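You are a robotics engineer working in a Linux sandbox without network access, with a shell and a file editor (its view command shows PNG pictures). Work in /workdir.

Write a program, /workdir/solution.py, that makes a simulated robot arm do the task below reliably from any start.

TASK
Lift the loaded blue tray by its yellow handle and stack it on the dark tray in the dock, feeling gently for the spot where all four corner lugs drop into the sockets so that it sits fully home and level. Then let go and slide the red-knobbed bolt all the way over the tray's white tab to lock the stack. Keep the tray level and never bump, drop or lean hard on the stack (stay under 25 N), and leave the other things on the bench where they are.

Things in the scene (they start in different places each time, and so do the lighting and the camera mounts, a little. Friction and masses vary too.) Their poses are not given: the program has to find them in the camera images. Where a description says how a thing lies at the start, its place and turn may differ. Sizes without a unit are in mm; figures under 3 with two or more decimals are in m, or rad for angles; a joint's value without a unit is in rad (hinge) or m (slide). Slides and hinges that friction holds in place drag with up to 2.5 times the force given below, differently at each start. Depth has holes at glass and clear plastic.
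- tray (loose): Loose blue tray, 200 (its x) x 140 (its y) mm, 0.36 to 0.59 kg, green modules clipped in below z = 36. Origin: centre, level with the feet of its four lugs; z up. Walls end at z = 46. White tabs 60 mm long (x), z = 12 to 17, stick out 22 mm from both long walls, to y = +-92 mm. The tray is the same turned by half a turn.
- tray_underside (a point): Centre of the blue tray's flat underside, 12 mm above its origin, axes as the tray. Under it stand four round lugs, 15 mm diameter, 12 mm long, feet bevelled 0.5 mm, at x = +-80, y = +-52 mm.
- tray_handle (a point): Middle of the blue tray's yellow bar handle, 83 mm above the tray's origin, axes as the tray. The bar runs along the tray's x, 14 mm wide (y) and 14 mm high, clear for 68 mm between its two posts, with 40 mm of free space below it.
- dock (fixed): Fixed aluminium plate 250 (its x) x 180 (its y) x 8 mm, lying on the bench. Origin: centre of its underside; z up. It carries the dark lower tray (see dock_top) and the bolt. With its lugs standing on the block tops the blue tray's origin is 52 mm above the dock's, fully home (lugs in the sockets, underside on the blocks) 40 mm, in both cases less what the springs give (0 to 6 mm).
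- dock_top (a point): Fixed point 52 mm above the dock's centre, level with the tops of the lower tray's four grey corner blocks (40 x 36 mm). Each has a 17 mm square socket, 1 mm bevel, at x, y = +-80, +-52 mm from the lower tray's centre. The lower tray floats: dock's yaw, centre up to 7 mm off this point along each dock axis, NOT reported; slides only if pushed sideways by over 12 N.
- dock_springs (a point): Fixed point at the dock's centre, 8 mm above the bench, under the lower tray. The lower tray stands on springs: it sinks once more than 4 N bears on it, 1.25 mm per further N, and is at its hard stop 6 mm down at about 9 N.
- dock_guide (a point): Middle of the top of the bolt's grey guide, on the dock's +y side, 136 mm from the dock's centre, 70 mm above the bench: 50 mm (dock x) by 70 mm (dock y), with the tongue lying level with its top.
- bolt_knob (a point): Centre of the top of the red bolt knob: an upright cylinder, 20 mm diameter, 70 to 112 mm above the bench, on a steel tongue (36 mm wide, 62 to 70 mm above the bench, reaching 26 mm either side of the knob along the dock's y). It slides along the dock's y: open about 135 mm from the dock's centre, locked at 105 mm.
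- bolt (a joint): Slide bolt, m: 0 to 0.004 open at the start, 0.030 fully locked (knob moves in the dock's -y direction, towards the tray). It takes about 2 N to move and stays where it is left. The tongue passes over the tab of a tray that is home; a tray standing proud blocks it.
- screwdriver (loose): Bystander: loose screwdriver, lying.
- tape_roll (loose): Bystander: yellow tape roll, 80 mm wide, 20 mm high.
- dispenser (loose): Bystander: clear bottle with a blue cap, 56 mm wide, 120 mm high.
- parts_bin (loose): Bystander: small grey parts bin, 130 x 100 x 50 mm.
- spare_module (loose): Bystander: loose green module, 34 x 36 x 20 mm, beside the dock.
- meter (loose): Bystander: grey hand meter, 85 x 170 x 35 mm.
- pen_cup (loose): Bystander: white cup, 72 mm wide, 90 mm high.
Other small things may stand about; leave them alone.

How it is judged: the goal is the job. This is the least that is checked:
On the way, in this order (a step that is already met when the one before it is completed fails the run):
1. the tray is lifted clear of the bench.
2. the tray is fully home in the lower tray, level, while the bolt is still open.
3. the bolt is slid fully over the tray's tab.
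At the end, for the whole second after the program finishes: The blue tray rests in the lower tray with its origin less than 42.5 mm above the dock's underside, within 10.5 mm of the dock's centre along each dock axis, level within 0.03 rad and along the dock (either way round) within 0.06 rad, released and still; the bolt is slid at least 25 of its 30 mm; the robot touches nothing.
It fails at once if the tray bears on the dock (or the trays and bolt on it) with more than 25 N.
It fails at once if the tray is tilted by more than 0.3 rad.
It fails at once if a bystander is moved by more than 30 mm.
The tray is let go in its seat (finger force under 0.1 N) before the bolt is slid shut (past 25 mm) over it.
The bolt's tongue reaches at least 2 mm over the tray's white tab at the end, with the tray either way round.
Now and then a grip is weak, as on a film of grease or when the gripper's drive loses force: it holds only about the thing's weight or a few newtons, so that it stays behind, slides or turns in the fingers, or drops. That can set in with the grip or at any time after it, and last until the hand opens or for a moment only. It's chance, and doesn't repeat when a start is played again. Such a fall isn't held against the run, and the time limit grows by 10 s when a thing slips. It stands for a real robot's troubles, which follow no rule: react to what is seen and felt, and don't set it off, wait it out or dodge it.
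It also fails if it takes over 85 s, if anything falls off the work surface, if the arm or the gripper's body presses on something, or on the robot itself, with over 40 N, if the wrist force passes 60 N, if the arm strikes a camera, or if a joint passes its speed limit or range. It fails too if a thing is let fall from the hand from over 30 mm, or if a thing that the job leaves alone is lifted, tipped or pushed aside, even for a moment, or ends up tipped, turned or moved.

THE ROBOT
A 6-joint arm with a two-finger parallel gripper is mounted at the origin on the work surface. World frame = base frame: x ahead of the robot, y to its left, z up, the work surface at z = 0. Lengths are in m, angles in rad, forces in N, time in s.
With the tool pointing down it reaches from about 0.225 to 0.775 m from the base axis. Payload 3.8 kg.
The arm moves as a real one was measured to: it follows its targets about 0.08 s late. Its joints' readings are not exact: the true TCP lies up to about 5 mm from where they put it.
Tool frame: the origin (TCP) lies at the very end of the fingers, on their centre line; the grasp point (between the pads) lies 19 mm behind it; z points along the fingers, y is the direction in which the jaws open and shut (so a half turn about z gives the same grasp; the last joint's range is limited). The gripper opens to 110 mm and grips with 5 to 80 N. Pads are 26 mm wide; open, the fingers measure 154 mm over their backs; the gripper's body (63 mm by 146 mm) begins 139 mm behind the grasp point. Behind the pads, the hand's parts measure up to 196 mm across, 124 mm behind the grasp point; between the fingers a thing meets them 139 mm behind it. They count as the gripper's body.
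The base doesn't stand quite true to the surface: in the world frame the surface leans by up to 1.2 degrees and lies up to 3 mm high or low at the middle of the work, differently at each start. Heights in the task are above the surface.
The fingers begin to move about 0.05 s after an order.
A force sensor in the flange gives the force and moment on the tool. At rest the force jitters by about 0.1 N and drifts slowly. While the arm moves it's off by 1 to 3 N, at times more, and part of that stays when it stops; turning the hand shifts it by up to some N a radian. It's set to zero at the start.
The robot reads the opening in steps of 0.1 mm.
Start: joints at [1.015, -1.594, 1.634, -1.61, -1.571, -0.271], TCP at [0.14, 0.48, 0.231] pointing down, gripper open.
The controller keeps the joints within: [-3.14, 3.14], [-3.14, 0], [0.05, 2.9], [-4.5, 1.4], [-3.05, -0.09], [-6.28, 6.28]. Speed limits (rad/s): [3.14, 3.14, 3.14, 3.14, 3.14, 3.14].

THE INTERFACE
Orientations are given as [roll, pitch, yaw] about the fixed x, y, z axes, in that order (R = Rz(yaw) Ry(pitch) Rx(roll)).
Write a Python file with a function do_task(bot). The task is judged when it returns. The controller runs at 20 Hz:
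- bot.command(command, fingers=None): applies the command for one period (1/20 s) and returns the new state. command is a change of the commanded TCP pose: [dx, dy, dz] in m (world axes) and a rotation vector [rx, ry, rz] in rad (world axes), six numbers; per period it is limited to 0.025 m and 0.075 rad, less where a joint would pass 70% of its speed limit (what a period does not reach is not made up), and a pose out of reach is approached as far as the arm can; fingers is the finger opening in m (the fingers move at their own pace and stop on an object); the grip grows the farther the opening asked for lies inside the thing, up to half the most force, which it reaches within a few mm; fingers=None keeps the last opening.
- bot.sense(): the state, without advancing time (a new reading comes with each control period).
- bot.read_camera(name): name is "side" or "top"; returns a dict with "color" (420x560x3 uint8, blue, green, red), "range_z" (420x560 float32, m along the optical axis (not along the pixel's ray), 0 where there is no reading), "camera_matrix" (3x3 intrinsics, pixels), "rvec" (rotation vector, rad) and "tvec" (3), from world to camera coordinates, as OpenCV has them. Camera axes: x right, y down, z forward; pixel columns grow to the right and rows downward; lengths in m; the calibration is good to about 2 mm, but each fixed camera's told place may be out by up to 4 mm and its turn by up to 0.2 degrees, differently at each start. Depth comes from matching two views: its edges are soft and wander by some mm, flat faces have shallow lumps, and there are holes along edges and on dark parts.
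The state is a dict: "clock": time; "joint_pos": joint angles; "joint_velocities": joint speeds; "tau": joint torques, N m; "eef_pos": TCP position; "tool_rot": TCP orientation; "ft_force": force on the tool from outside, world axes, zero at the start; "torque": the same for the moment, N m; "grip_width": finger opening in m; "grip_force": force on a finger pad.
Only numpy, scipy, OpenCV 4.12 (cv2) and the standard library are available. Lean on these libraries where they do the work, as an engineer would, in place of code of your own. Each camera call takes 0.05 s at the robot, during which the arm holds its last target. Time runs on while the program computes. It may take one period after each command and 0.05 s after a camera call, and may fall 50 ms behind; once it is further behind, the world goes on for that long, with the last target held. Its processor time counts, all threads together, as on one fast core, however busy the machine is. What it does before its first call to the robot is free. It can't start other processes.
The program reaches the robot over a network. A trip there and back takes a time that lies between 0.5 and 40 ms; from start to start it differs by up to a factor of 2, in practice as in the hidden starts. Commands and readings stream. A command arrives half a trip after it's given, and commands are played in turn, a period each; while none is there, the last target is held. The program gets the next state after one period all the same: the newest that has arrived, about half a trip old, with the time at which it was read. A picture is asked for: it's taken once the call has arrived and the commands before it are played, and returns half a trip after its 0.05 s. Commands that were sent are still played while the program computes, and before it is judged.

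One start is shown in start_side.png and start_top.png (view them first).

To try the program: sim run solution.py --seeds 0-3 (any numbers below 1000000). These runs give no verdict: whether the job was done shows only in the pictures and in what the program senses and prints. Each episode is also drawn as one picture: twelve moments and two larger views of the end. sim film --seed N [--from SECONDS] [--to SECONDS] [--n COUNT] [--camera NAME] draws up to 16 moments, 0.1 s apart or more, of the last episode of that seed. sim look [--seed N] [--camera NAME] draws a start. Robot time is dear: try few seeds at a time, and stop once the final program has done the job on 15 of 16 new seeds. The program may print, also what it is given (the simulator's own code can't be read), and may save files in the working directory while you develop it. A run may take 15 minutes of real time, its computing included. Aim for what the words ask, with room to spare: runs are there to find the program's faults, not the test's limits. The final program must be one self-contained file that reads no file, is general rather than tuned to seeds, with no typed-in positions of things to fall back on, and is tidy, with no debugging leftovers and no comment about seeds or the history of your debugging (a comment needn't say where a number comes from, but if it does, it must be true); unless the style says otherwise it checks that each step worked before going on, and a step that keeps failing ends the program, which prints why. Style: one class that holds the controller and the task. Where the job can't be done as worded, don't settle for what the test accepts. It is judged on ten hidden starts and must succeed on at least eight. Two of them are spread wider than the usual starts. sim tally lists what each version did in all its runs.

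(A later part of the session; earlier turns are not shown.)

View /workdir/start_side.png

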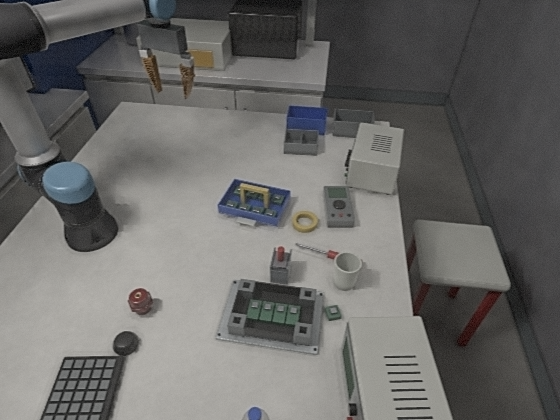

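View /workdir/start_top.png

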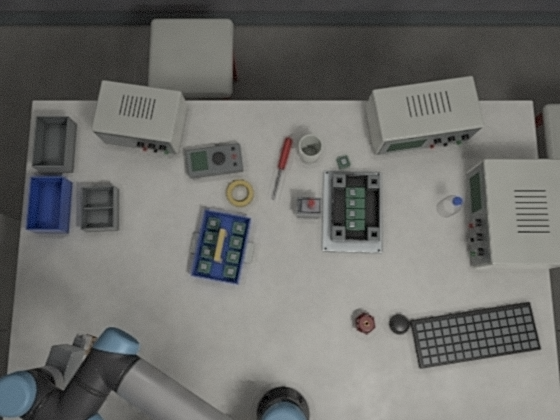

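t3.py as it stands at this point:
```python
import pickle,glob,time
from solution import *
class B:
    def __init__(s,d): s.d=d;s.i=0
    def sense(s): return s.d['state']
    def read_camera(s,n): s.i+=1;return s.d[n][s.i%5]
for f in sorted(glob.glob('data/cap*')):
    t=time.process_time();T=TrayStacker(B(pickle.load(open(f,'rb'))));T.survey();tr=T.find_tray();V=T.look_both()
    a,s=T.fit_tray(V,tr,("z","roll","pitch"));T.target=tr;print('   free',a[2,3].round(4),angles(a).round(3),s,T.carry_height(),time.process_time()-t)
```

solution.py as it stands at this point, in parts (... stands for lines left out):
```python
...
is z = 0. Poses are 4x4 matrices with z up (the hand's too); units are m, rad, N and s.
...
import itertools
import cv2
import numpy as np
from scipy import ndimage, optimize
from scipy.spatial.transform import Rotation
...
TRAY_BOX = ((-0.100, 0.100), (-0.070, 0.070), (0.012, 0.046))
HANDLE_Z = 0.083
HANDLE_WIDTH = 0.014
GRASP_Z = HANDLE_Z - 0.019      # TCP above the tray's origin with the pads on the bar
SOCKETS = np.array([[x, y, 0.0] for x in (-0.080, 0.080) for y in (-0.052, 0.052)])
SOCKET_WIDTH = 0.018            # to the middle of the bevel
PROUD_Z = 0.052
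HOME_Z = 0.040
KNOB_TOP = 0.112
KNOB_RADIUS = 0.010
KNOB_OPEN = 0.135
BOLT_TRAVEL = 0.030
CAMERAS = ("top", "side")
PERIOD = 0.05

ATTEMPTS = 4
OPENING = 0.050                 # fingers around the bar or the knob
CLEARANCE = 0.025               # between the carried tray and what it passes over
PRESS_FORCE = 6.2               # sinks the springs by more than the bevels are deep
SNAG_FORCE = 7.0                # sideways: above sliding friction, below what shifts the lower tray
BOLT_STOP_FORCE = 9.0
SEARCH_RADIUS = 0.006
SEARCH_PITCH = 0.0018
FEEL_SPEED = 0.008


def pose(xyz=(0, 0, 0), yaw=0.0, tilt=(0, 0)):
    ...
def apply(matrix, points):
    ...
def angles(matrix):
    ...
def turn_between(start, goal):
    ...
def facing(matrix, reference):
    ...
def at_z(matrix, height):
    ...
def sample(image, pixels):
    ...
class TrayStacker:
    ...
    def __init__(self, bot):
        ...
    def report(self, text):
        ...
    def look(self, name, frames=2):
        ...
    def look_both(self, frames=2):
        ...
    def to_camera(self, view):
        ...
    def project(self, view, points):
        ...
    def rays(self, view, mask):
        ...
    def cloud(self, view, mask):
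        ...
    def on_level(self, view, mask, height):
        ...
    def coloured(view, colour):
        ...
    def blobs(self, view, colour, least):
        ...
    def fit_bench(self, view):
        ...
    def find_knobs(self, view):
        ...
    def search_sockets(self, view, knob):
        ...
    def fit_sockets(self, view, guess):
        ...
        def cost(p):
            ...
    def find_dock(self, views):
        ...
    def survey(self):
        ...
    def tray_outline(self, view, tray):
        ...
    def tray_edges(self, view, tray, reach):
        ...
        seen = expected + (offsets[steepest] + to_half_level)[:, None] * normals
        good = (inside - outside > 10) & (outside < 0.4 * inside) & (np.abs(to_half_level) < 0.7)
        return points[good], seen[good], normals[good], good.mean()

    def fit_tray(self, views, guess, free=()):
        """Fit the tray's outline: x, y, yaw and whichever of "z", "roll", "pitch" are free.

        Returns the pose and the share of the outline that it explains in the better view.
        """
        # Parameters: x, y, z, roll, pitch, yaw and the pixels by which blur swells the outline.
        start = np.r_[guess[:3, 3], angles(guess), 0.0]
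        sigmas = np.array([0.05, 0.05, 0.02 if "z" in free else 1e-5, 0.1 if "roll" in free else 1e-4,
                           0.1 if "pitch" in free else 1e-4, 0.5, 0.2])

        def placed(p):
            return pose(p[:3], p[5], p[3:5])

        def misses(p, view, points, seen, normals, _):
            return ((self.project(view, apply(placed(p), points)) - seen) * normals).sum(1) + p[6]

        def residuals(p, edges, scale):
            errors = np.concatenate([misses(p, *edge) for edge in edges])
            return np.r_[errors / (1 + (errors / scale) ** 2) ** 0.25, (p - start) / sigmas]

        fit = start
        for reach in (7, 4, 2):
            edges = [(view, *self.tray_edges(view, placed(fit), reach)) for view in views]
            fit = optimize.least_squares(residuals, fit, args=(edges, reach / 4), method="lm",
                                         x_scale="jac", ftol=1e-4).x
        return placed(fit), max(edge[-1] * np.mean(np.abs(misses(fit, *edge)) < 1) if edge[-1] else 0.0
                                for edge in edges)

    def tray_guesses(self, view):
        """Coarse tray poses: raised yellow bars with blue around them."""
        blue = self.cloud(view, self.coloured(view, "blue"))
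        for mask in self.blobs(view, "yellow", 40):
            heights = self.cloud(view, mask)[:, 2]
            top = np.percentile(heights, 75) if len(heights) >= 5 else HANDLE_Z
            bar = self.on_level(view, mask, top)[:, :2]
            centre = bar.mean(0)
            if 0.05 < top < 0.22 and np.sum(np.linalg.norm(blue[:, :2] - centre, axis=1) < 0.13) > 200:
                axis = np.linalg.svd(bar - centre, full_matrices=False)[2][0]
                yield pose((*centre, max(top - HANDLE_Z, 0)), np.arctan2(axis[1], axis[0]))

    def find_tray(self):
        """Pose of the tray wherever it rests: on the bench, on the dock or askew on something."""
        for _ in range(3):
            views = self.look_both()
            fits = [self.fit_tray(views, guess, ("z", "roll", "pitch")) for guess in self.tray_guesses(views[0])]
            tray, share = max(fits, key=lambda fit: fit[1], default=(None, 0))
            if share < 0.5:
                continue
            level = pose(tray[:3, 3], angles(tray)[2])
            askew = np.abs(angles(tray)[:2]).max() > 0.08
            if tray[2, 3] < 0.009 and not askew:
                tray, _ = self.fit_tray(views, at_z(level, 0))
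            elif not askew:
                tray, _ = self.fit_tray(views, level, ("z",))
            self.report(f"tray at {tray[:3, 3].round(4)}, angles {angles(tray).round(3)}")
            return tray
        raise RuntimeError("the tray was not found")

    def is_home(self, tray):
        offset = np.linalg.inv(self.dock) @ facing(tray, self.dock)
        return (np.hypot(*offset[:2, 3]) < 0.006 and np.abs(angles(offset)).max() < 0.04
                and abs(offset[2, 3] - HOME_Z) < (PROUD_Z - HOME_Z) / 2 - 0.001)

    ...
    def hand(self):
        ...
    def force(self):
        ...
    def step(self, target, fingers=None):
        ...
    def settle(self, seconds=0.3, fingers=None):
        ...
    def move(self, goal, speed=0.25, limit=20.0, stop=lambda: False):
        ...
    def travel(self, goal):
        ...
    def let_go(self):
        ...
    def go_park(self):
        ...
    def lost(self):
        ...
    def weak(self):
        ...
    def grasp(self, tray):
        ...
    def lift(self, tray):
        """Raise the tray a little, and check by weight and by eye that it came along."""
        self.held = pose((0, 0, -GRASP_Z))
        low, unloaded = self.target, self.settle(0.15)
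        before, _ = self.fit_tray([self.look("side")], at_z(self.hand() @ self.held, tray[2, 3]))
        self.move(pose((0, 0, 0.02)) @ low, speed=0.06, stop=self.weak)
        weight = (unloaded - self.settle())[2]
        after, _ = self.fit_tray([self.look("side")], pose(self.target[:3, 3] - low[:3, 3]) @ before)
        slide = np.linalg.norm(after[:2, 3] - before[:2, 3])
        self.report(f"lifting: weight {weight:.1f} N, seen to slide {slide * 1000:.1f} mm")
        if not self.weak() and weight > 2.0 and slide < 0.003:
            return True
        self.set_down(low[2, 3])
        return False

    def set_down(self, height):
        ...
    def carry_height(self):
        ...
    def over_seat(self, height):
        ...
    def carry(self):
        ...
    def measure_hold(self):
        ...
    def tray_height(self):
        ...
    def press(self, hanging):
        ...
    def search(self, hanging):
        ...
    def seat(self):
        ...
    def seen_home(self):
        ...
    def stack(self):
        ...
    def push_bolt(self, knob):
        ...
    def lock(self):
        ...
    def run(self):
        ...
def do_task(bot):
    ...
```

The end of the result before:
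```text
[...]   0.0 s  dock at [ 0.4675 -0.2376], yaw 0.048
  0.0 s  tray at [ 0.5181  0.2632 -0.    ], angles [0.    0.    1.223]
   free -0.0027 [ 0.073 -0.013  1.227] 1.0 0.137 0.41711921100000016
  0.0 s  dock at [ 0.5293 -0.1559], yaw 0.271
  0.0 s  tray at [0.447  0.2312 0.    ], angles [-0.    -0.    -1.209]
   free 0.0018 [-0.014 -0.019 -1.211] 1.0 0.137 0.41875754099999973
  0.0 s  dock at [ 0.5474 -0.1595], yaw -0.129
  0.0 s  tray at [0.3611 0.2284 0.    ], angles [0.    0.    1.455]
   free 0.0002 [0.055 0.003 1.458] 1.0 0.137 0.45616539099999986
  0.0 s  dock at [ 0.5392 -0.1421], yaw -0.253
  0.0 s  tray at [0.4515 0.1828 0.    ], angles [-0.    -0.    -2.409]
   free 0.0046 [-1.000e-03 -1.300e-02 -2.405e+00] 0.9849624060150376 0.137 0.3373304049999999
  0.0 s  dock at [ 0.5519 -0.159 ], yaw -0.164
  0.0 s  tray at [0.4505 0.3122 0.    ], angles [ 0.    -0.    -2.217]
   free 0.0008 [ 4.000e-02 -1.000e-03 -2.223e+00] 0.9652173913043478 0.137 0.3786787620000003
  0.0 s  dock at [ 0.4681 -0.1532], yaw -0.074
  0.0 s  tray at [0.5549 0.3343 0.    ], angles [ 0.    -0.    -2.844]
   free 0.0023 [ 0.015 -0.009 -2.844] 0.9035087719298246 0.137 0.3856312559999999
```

```bash
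cd /workdir; python3 - <<'E'
s=open('solution.py').read()
s=s.replace('''        Returns the pose and the share of the outline that it explains in the better view.
''','''        The outline says little about roll, so with roll free the handle is kept where the guess
        puts it in the first view. Returns the pose and the share of the outline that it explains
        in the better view.
''')
s=s.replace('''        def residuals(p, edges, scale):
            errors = np.concatenate([misses(p, *edge) for edge in edges])
            return np.r_[errors / (1 + (errors / scale) ** 2) ** 0.25, (p - start) / sigmas]
''','''        def handle(tray):
            return self.project(views[0], apply(tray, (0, 0, HANDLE_Z)))

        def residuals(p, edges, scale):
            errors = np.concatenate([misses(p, *edge) for edge in edges])
            anchor = 3 * (handle(placed(p)) - handle(guess)) if "roll" in free else []
            return np.r_[errors / (1 + (errors / scale) ** 2) ** 0.25, anchor, (p - start) / sigmas]
''')
s=s.replace("max(top - HANDLE_Z, 0)","top - HANDLE_Z").replace("max() > 0.08\n","max() > 0.1\n")
open('solution.py','w').write(s)
E
OMP_NUM_THREADS=1 python3 t3.py | grep free; cat solution.py logwrap.py > dev.py; sim run dev.py --seeds 0-3
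```

```text
   free -0.0004 [ 0.019 -0.009 -2.973] 1.0 0.137 0.388406205
   free 0.0036 [2.000e-03 7.000e-03 2.584e+00] 1.0 0.137 0.36866511299999993
   free -0.002 [0.025 0.003 1.227] 1.0 0.137 0.37885309600000006
   free 0.0023 [-0.006 -0.014 -1.21 ] 1.0 0.137 0.33043792800000005
   free 0.0005 [0.018 0.009 1.457] 1.0 0.137 0.426807621
   free 0.0044 [ 0.008 -0.009 -2.406] 0.9849624060150376 0.137 0.3637243470000002
   free 0.0015 [ 1.700e-02 -1.000e-03 -2.221e+00] 0.96 0.137 0.3717769360000003
   free 0.0024 [ 0.012 -0.006 -2.845] 0.9035087719298246 0.137 0.3372230869999999
seed 0: ran (33.82 s, 0.11 s of it while the program computed)
  peaks (forces smoothed over 0.04 s; joint_speed as a share of its limit): {'wrist_N': 9.04, 'joint_speed': 0.35}
  printed:
      0.0 s  dock at [ 0.4382 -0.138 ], yaw -0.291
      0.0 s  tray at [0.5594 0.2096 0.    ], angles [ 0.    -0.     2.585]
      8.6 s  lifting: weight 5.9 N, seen to slide 1.4 mm
       held [ -1.9   1.1 -64. ]
       held [ -1.6   1.3 -64. ]
     16.2 s  touched down at 47.0 mm
     19.2 s  dropped in 2.0 mm away
     20.4 s  let go: tray seen at 37.3 mm
     32.2 s  bolt slid 27.0 mm, stop felt: True
     32.2 s  tray at [ 0.439  -0.1396  0.0411], angles [-0.     0.     2.849]
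     32.2 s  done: the tray is home and locked
    /workdir/data/run_450112965060.pkl
seed 1: ran (32.89 s, 0.07 s of it while the program computed)
  peaks (forces smoothed over 0.04 s; joint_speed as a share of its limit): {'wrist_N': 9.59, 'joint_speed': 0.53}
  printed:
      0.0 s  dock at [ 0.5293 -0.1559], yaw 0.271
      0.0 s  tray at [0.4471 0.2312 0.    ], angles [-0.    -0.    -1.209]
      8.8 s  lifting: weight 5.3 N, seen to slide 0.8 mm
       held [ -0.9  -4.  -64. ]
       held [ -1.1  -3.9 -64. ]
     17.5 s  touched down at 38.5 mm
     18.7 s  let go: tray seen at 39.1 mm
     31.3 s  bolt slid 26.7 mm, stop felt: True
     31.3 s  tray at [ 0.5294 -0.1568  0.0415], angles [ 0.    -0.    -2.875]
     31.3 s  done: the tray is home and locked
    /workdir/data/run_450112964939.pkl
seed 2: ran (34.86 s, 0.11 s of it while the program computed)
  peaks (forces smoothed over 0.04 s; joint_speed as a share of its limit): {'wrist_N': 10.07, 'joint_speed': 0.22}
  printed:
      0.0 s  dock at [ 0.5027 -0.2777], yaw -0.246
      0.0 s  tray at [0.3905 0.2406 0.    ], angles [ 0.    -0.    -2.974]
      7.8 s  lifting: weight 6.0 N, seen to slide 0.4 mm
       held [  2.8  -3.2 -64. ]
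       held [  3.3  -2.9 -64. ]
     15.5 s  touched down at 50.7 mm
     18.8 s  dropped in 2.4 mm away
     20.0 s  let go: tray seen at 41.1 mm
     33.2 s  bolt slid 27.6 mm, stop felt: True
     33.2 s  tray at [ 0.5028 -0.2785  0.0439], angles [-0.    0.    2.89]
     33.2 s  done: the tray is home and locked
    /workdir/data/run_450101190799.pkl
seed 3: ran (33.33 s, 0.21 s of it while the program computed)
  peaks (forces smoothed over 0.04 s; joint_speed as a share of its limit): {'wrist_N': 9.02, 'joint_speed': 0.24}
  printed:
      0.0 s  dock at [ 0.4675 -0.2375], yaw 0.048
      0.0 s  tray at [ 0.5181  0.2633 -0.    ], angles [0.    0.    1.223]
      8.3 s  lifting: weight 6.1 N, seen to slide 1.8 mm
       held [ -0.9  -1.2 -64. ]
       held [ -0.9  -1.3 -64. ]
     17.8 s  touched down at 36.6 mm
     19.0 s  let go: tray seen at 39.5 mm
     31.6 s  bolt slid 28.8 mm, stop felt: True
     31.6 s  tray at [ 0.4678 -0.2389  0.0409], angles [ 0.    -0.    -3.094]
     31.6 s  done: the tray is home and locked
    /workdir/data/run_450088311207.pkl
seed 0 drawn, picture: /workdir/pics/film_16_0.png
seed 1 drawn, picture: /workdir/pics/film_16_1.png
seed 2 drawn, picture: /workdir/pics/film_16_2.png
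seed 3 drawn, picture: /workdir/pics/film_16_3.png
4 run
```

```bash
cd /workdir; python3 plot.py data/run_450112965060.pkl:5:29 data/run_450101190799.pkl:5:30
```

View /workdir/pics/plot.png

View /workdir/pics/film_16_2.png

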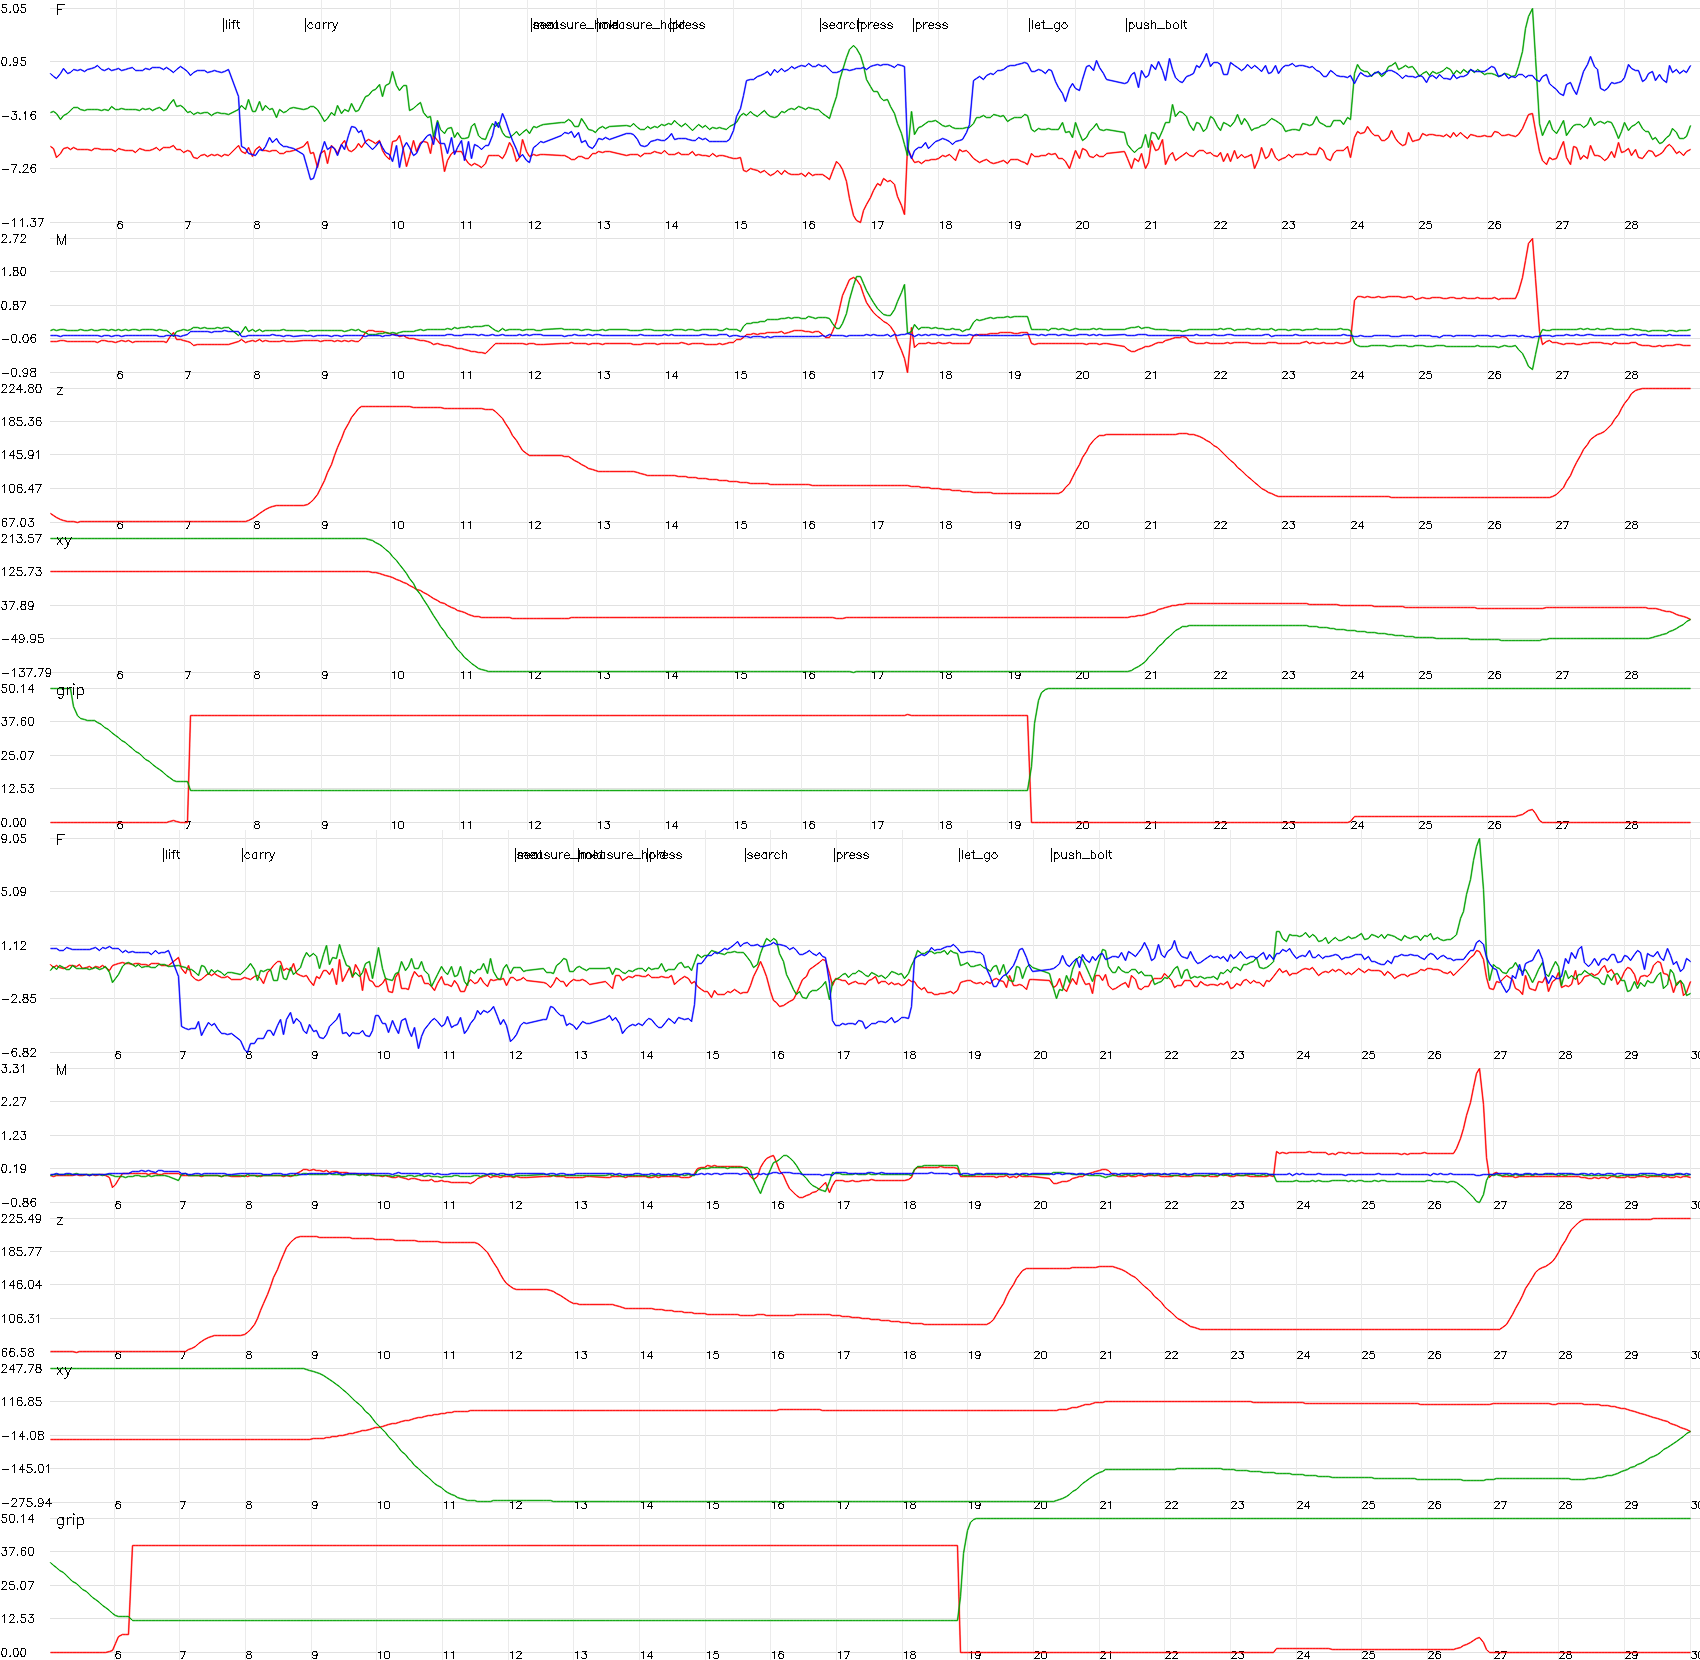

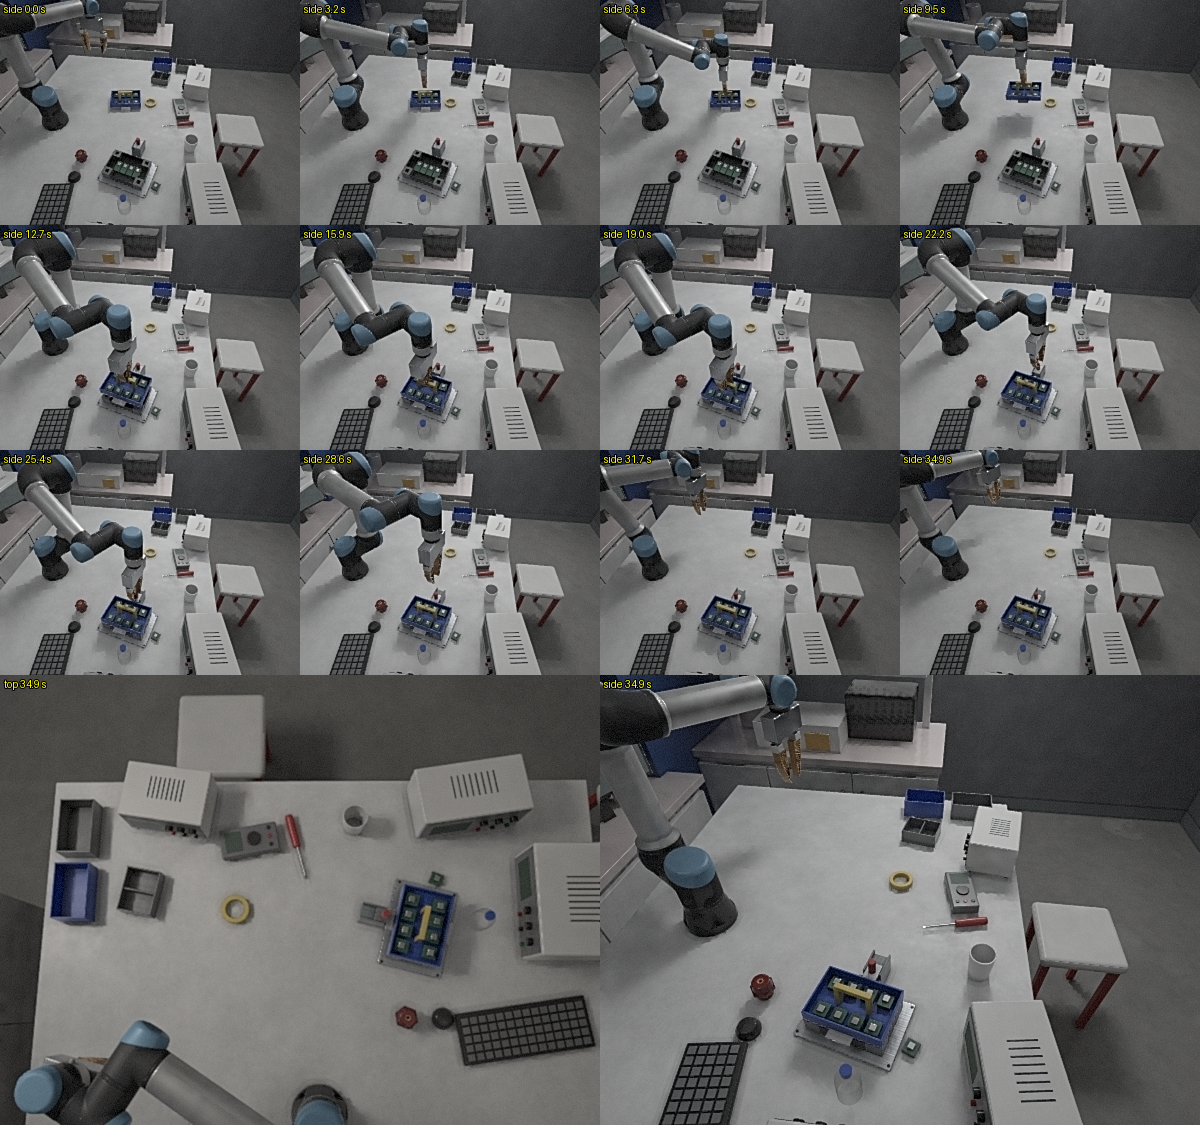

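```bash
cd /workdir; python3 - <<'E'
s=open('solution.py').read()
s=s.replace("abs(offset[2, 3] - HOME_Z) < (PROUD_Z - HOME_Z) / 2 - 0.001","abs(offset[2, 3] - HOME_Z) < 0.007")
s=s.replace("BOLT_STOP_FORCE = 9.0","BOLT_STOP_FORCE = 11.0").replace("slide < 0.003","slide < 0.004").replace("np.abs(angles(offset)).max() < 0.04","np.abs(angles(offset)).max() < 0.05")
open('solution.py','w').write(s)
E
cat solution.py logwrap.py > dev.py; sim run dev.py --seeds 10-21 | grep -v -e drawn -e 'dock at'
```

```text
seed 10: ran (33.03 s, 0.06 s of it while the program computed)
  peaks (forces smoothed over 0.04 s; joint_speed as a share of its limit): {'wrist_N': 11.39, 'joint_speed': 0.23}
  printed:
      0.0 s  tray at [0.4373 0.1957 0.    ], angles [0.    0.    3.107]
      7.8 s  lifting: weight 4.7 N, seen to slide 1.2 mm
       held [  2.1  -4.7 -64. ]
       held [  1.4  -5.  -64. ]
     16.9 s  touched down at 38.7 mm
     18.1 s  let go: tray seen at 43.1 mm
     31.4 s  bolt slid 26.5 mm, stop felt: True
     31.4 s  tray at [ 0.4726 -0.2842  0.0448], angles [-0.     0.     2.933]
     31.4 s  done: the tray is home and locked
    /workdir/data/run_458592320126.pkl
seed 11: ran (35.36 s, 0.12 s of it while the program computed)
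  peaks (forces smoothed over 0.04 s; joint_speed as a share of its limit): {'wrist_N': 12.1, 'joint_speed': 0.4}
  printed:
      0.0 s  tray at [0.5613 0.2964 0.    ], angles [-0.    -0.    -1.359]
      8.8 s  lifting: weight 4.6 N, seen to slide 1.6 mm
       held [  9.4   0.1 -64. ]
       held [  9.  -0. -64.]
     16.8 s  touched down at 48.1 mm
     20.3 s  dropped in 2.5 mm away
     21.5 s  let go: tray seen at 39.8 mm
     33.7 s  bolt slid 29.0 mm, stop felt: True
     33.7 s  tray at [ 0.4853 -0.1581  0.044 ], angles [-0.     0.     2.859]
     33.7 s  done: the tray is home and locked
    /workdir/data/run_458564097640.pkl
seed 12: ran (33.87 s, 0.18 s of it while the program computed)
  peaks (forces smoothed over 0.04 s; joint_speed as a share of its limit): {'wrist_N': 11.83, 'joint_speed': 0.19}
  printed:
      0.0 s  tray at [0.5307 0.3652 0.    ], angles [0.    0.    1.188]
      8.0 s  lifting: weight 5.9 N, seen to slide 0.6 mm
     12.2 s  the tray has slipped -1 mm and 0.05 rad
       held [  4.9  -1.8 -62.9]
       held [  4.   -1.7 -62.9]
     17.8 s  touched down at 38.4 mm
     19.0 s  let go: tray seen at 39.1 mm
     32.1 s  bolt slid 30.8 mm, stop felt: True
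     32.1 s  tray at [ 0.533  -0.1005  0.0412], angles [0.    0.    2.949]
     32.1 s  done: the tray is home and locked
    /workdir/data/run_458575077789.pkl
seed 13: ran (32.87 s, 0.07 s of it while the program computed)
  peaks (forces smoothed over 0.04 s; joint_speed as a share of its limit): {'wrist_N': 11.67, 'joint_speed': 0.18}
  printed:
      0.0 s  tray at [ 0.346   0.3524 -0.    ], angles [ 0.    -0.    -1.888]
      7.2 s  lifting: weight 4.9 N, seen to slide 0.7 mm
       held [  2.8  -1.  -64. ]
       held [  2.9  -1.2 -64. ]
     16.7 s  touched down at 38.6 mm
     17.9 s  let go: tray seen at 37.7 mm
     31.3 s  bolt slid 30.0 mm, stop felt: True
     31.3 s  tray at [ 0.6247 -0.1465  0.0434], angles [ 0.    -0.     2.997]
     31.3 s  done: the tray is home and locked
    /workdir/data/run_458595114930.pkl
seed 14: ran (42.05 s, 0.13 s of it while the program computed)
  peaks (forces smoothed over 0.04 s; joint_speed as a share of its limit): {'wrist_N': 11.58, 'joint_speed': 0.45}
  printed:
      0.0 s  tray at [ 0.4212  0.3652 -0.    ], angles [ 0.    -0.    -1.718]
      7.5 s  the grasp failed
     10.2 s  tray at [ 0.421   0.3652 -0.    ], angles [ 0.    -0.    -1.724]
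     17.1 s  lifting: weight 4.5 N, seen to slide 0.2 mm
       held [ -0.2  -0.2 -64. ]
       held [  0.2  -0.2 -64. ]
     26.8 s  touched down at 37.0 mm
     28.0 s  let go: tray seen at 40.1 mm
     40.4 s  bolt slid 26.8 mm, stop felt: True
     40.4 s  tray at [ 0.5026 -0.1772  0.0421], angles [ 0.    -0.    -2.917]
     40.4 s  done: the tray is home and locked
    /workdir/data/run_465286494706.pkl
seed 15: ran (31.55 s, 0.17 s of it while the program computed)
  peaks (forces smoothed over 0.04 s; joint_speed as a share of its limit): {'wrist_N': 11.07, 'joint_speed': 0.43}
  printed:
      0.0 s  tray at [0.4141 0.2099 0.    ], angles [0.    0.    2.202]
      8.4 s  lifting: weight 4.5 N, seen to slide 0.6 mm
       held [  1.8  -1.  -64. ]
       held [  1.8  -1.  -64. ]
     16.8 s  touched down at 37.7 mm
     18.0 s  let go: tray seen at 44.1 mm
     29.8 s  bolt slid 27.7 mm, stop felt: True
     29.8 s  tray at [ 0.4297 -0.0982  0.0423], angles [0.    0.    2.869]
     29.8 s  done: the tray is home and locked
    /workdir/data/run_465435876029.pkl
seed 16: ran (32.47 s, 0.11 s of it while the program computed)
  peaks (forces smoothed over 0.04 s; joint_speed as a share of its limit): {'wrist_N': 11.93, 'joint_speed': 0.17}
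  printed:
      0.0 s  tray at [0.4874 0.2321 0.    ], angles [ 0.    -0.    -2.742]
      8.2 s  lifting: weight 6.1 N, seen to slide 1.4 mm
       held [ -1.2   3.  -64. ]
       held [ -1.2   3.5 -64. ]
     17.1 s  touched down at 37.1 mm
     18.2 s  let go: tray seen at 38.4 mm
     30.8 s  bolt slid 29.3 mm, stop felt: True
     30.8 s  tray at [ 0.6416 -0.1525  0.0412], angles [ 0.    -0.     3.046]
     30.8 s  done: the tray is home and locked
    /workdir/data/run_465483680636.pkl
seed 17: ran (32.77 s, 0.14 s of it while the program computed)
  peaks (forces smoothed over 0.04 s; joint_speed as a share of its limit): {'wrist_N': 12.15, 'joint_speed': 0.22}
  printed:
      0.0 s  tray at [0.446  0.2864 0.    ], angles [ 0.     0.    -2.632]
      7.6 s  lifting: weight 5.1 N, seen to slide 0.9 mm
       held [  2.3  -1.9 -64. ]
       held [  2.4  -2.4 -64. ]
     16.8 s  touched down at 38.6 mm
     18.0 s  let go: tray seen at 41.0 mm
     31.1 s  bolt slid 29.1 mm, stop felt: True
     31.1 s  tray at [ 0.5195 -0.2286  0.0428], angles [-0.     0.     3.058]
     31.1 s  done: the tray is home and locked
    /workdir/data/run_465981873269.pkl
seed 18: ran (35.7 s, 0.15 s of it while the program computed)
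  peaks (forces smoothed over 0.04 s; joint_speed as a share of its limit): {'wrist_N': 11.3, 'joint_speed': 0.44}
  printed:
      0.0 s  tray at [0.4992 0.3577 0.    ], angles [0.    0.    1.421]
      9.5 s  lifting: weight 4.4 N, seen to slide 1.2 mm
       held [  0.3  -3.5 -64. ]
       held [  0.4  -3.1 -64. ]
     19.3 s  touched down at 37.7 mm
     20.5 s  let go: tray seen at 40.9 mm
     34.0 s  bolt slid 29.2 mm, stop felt: True
     34.0 s  tray at [ 0.4469 -0.2471  0.0419], angles [-0.     0.     2.884]
     34.0 s  done: the tray is home and locked
    /workdir/data/run_470907291222.pkl
seed 19: ran (37.06 s, 0.13 s of it while the program computed)
  peaks (forces smoothed over 0.04 s; joint_speed as a share of its limit): {'wrist_N': 12.12, 'joint_speed': 0.24}
  printed:
      0.0 s  tray at [ 0.5041  0.2859 -0.    ], angles [ 0.    -0.    -3.033]
      8.1 s  lifting: weight 6.4 N, seen to slide 2.3 mm
       held [  4.   -3.5 -64. ]
       held [  4.7  -3.3 -64. ]
     15.6 s  touched down at 49.2 mm
     21.7 s  dropped in 4.3 mm away
     22.9 s  let go: tray seen at 38.3 mm
     35.4 s  bolt slid 26.5 mm, stop felt: True
     35.4 s  tray at [ 0.4089 -0.1477  0.0415], angles [0.    0.    2.881]
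     35.4 s  done: the tray is home and locked
    /workdir/data/run_471698573849.pkl
seed 20: ran (33.33 s, 0.14 s of it while the program computed)
  peaks (forces smoothed over 0.04 s; joint_speed as a share of its limit): {'wrist_N': 11.94, 'joint_speed': 0.22}
  printed:
      0.0 s  tray at [0.4028 0.2181 0.    ], angles [0.    0.    1.329]
      7.9 s  lifting: weight 4.9 N, seen to slide 0.8 mm
       held [ -0.9   0.5 -64. ]
       held [ -0.9   0.3 -64. ]
     17.4 s  touched down at 37.6 mm
     18.6 s  let go: tray seen at 42.6 mm
     31.7 s  bolt slid 27.7 mm, stop felt: True
     31.7 s  tray at [ 0.5557 -0.3049  0.0426], angles [ 0.    -0.    -3.125]
     31.7 s  done: the tray is home and locked
    /workdir/data/run_471925912021.pkl
seed 21: ran (34.94 s, 0.12 s of it while the program computed)
  peaks (forces smoothed over 0.04 s; joint_speed as a share of its limit): {'wrist_N': 10.77, 'joint_speed': 0.42}
  printed:
      0.0 s  tray at [0.4786 0.3241 0.    ], angles [-0.    -0.    -1.712]
      9.5 s  lifting: weight 4.6 N, seen to slide 1.5 mm
       held [ -1.4  -1.8 -64. ]
       held [ -1.4  -1.7 -64. ]
     18.7 s  touched down at 38.9 mm
     19.9 s  let go: tray seen at 42.3 mm
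     33.3 s  bolt slid 28.9 mm, stop felt: True
     33.3 s  tray at [ 0.6729 -0.1398  0.0448], angles [-0.     0.     2.892]
     33.3 s  done: the tray is home and locked
    /workdir/data/run_472354691713.pkl
12 run
```

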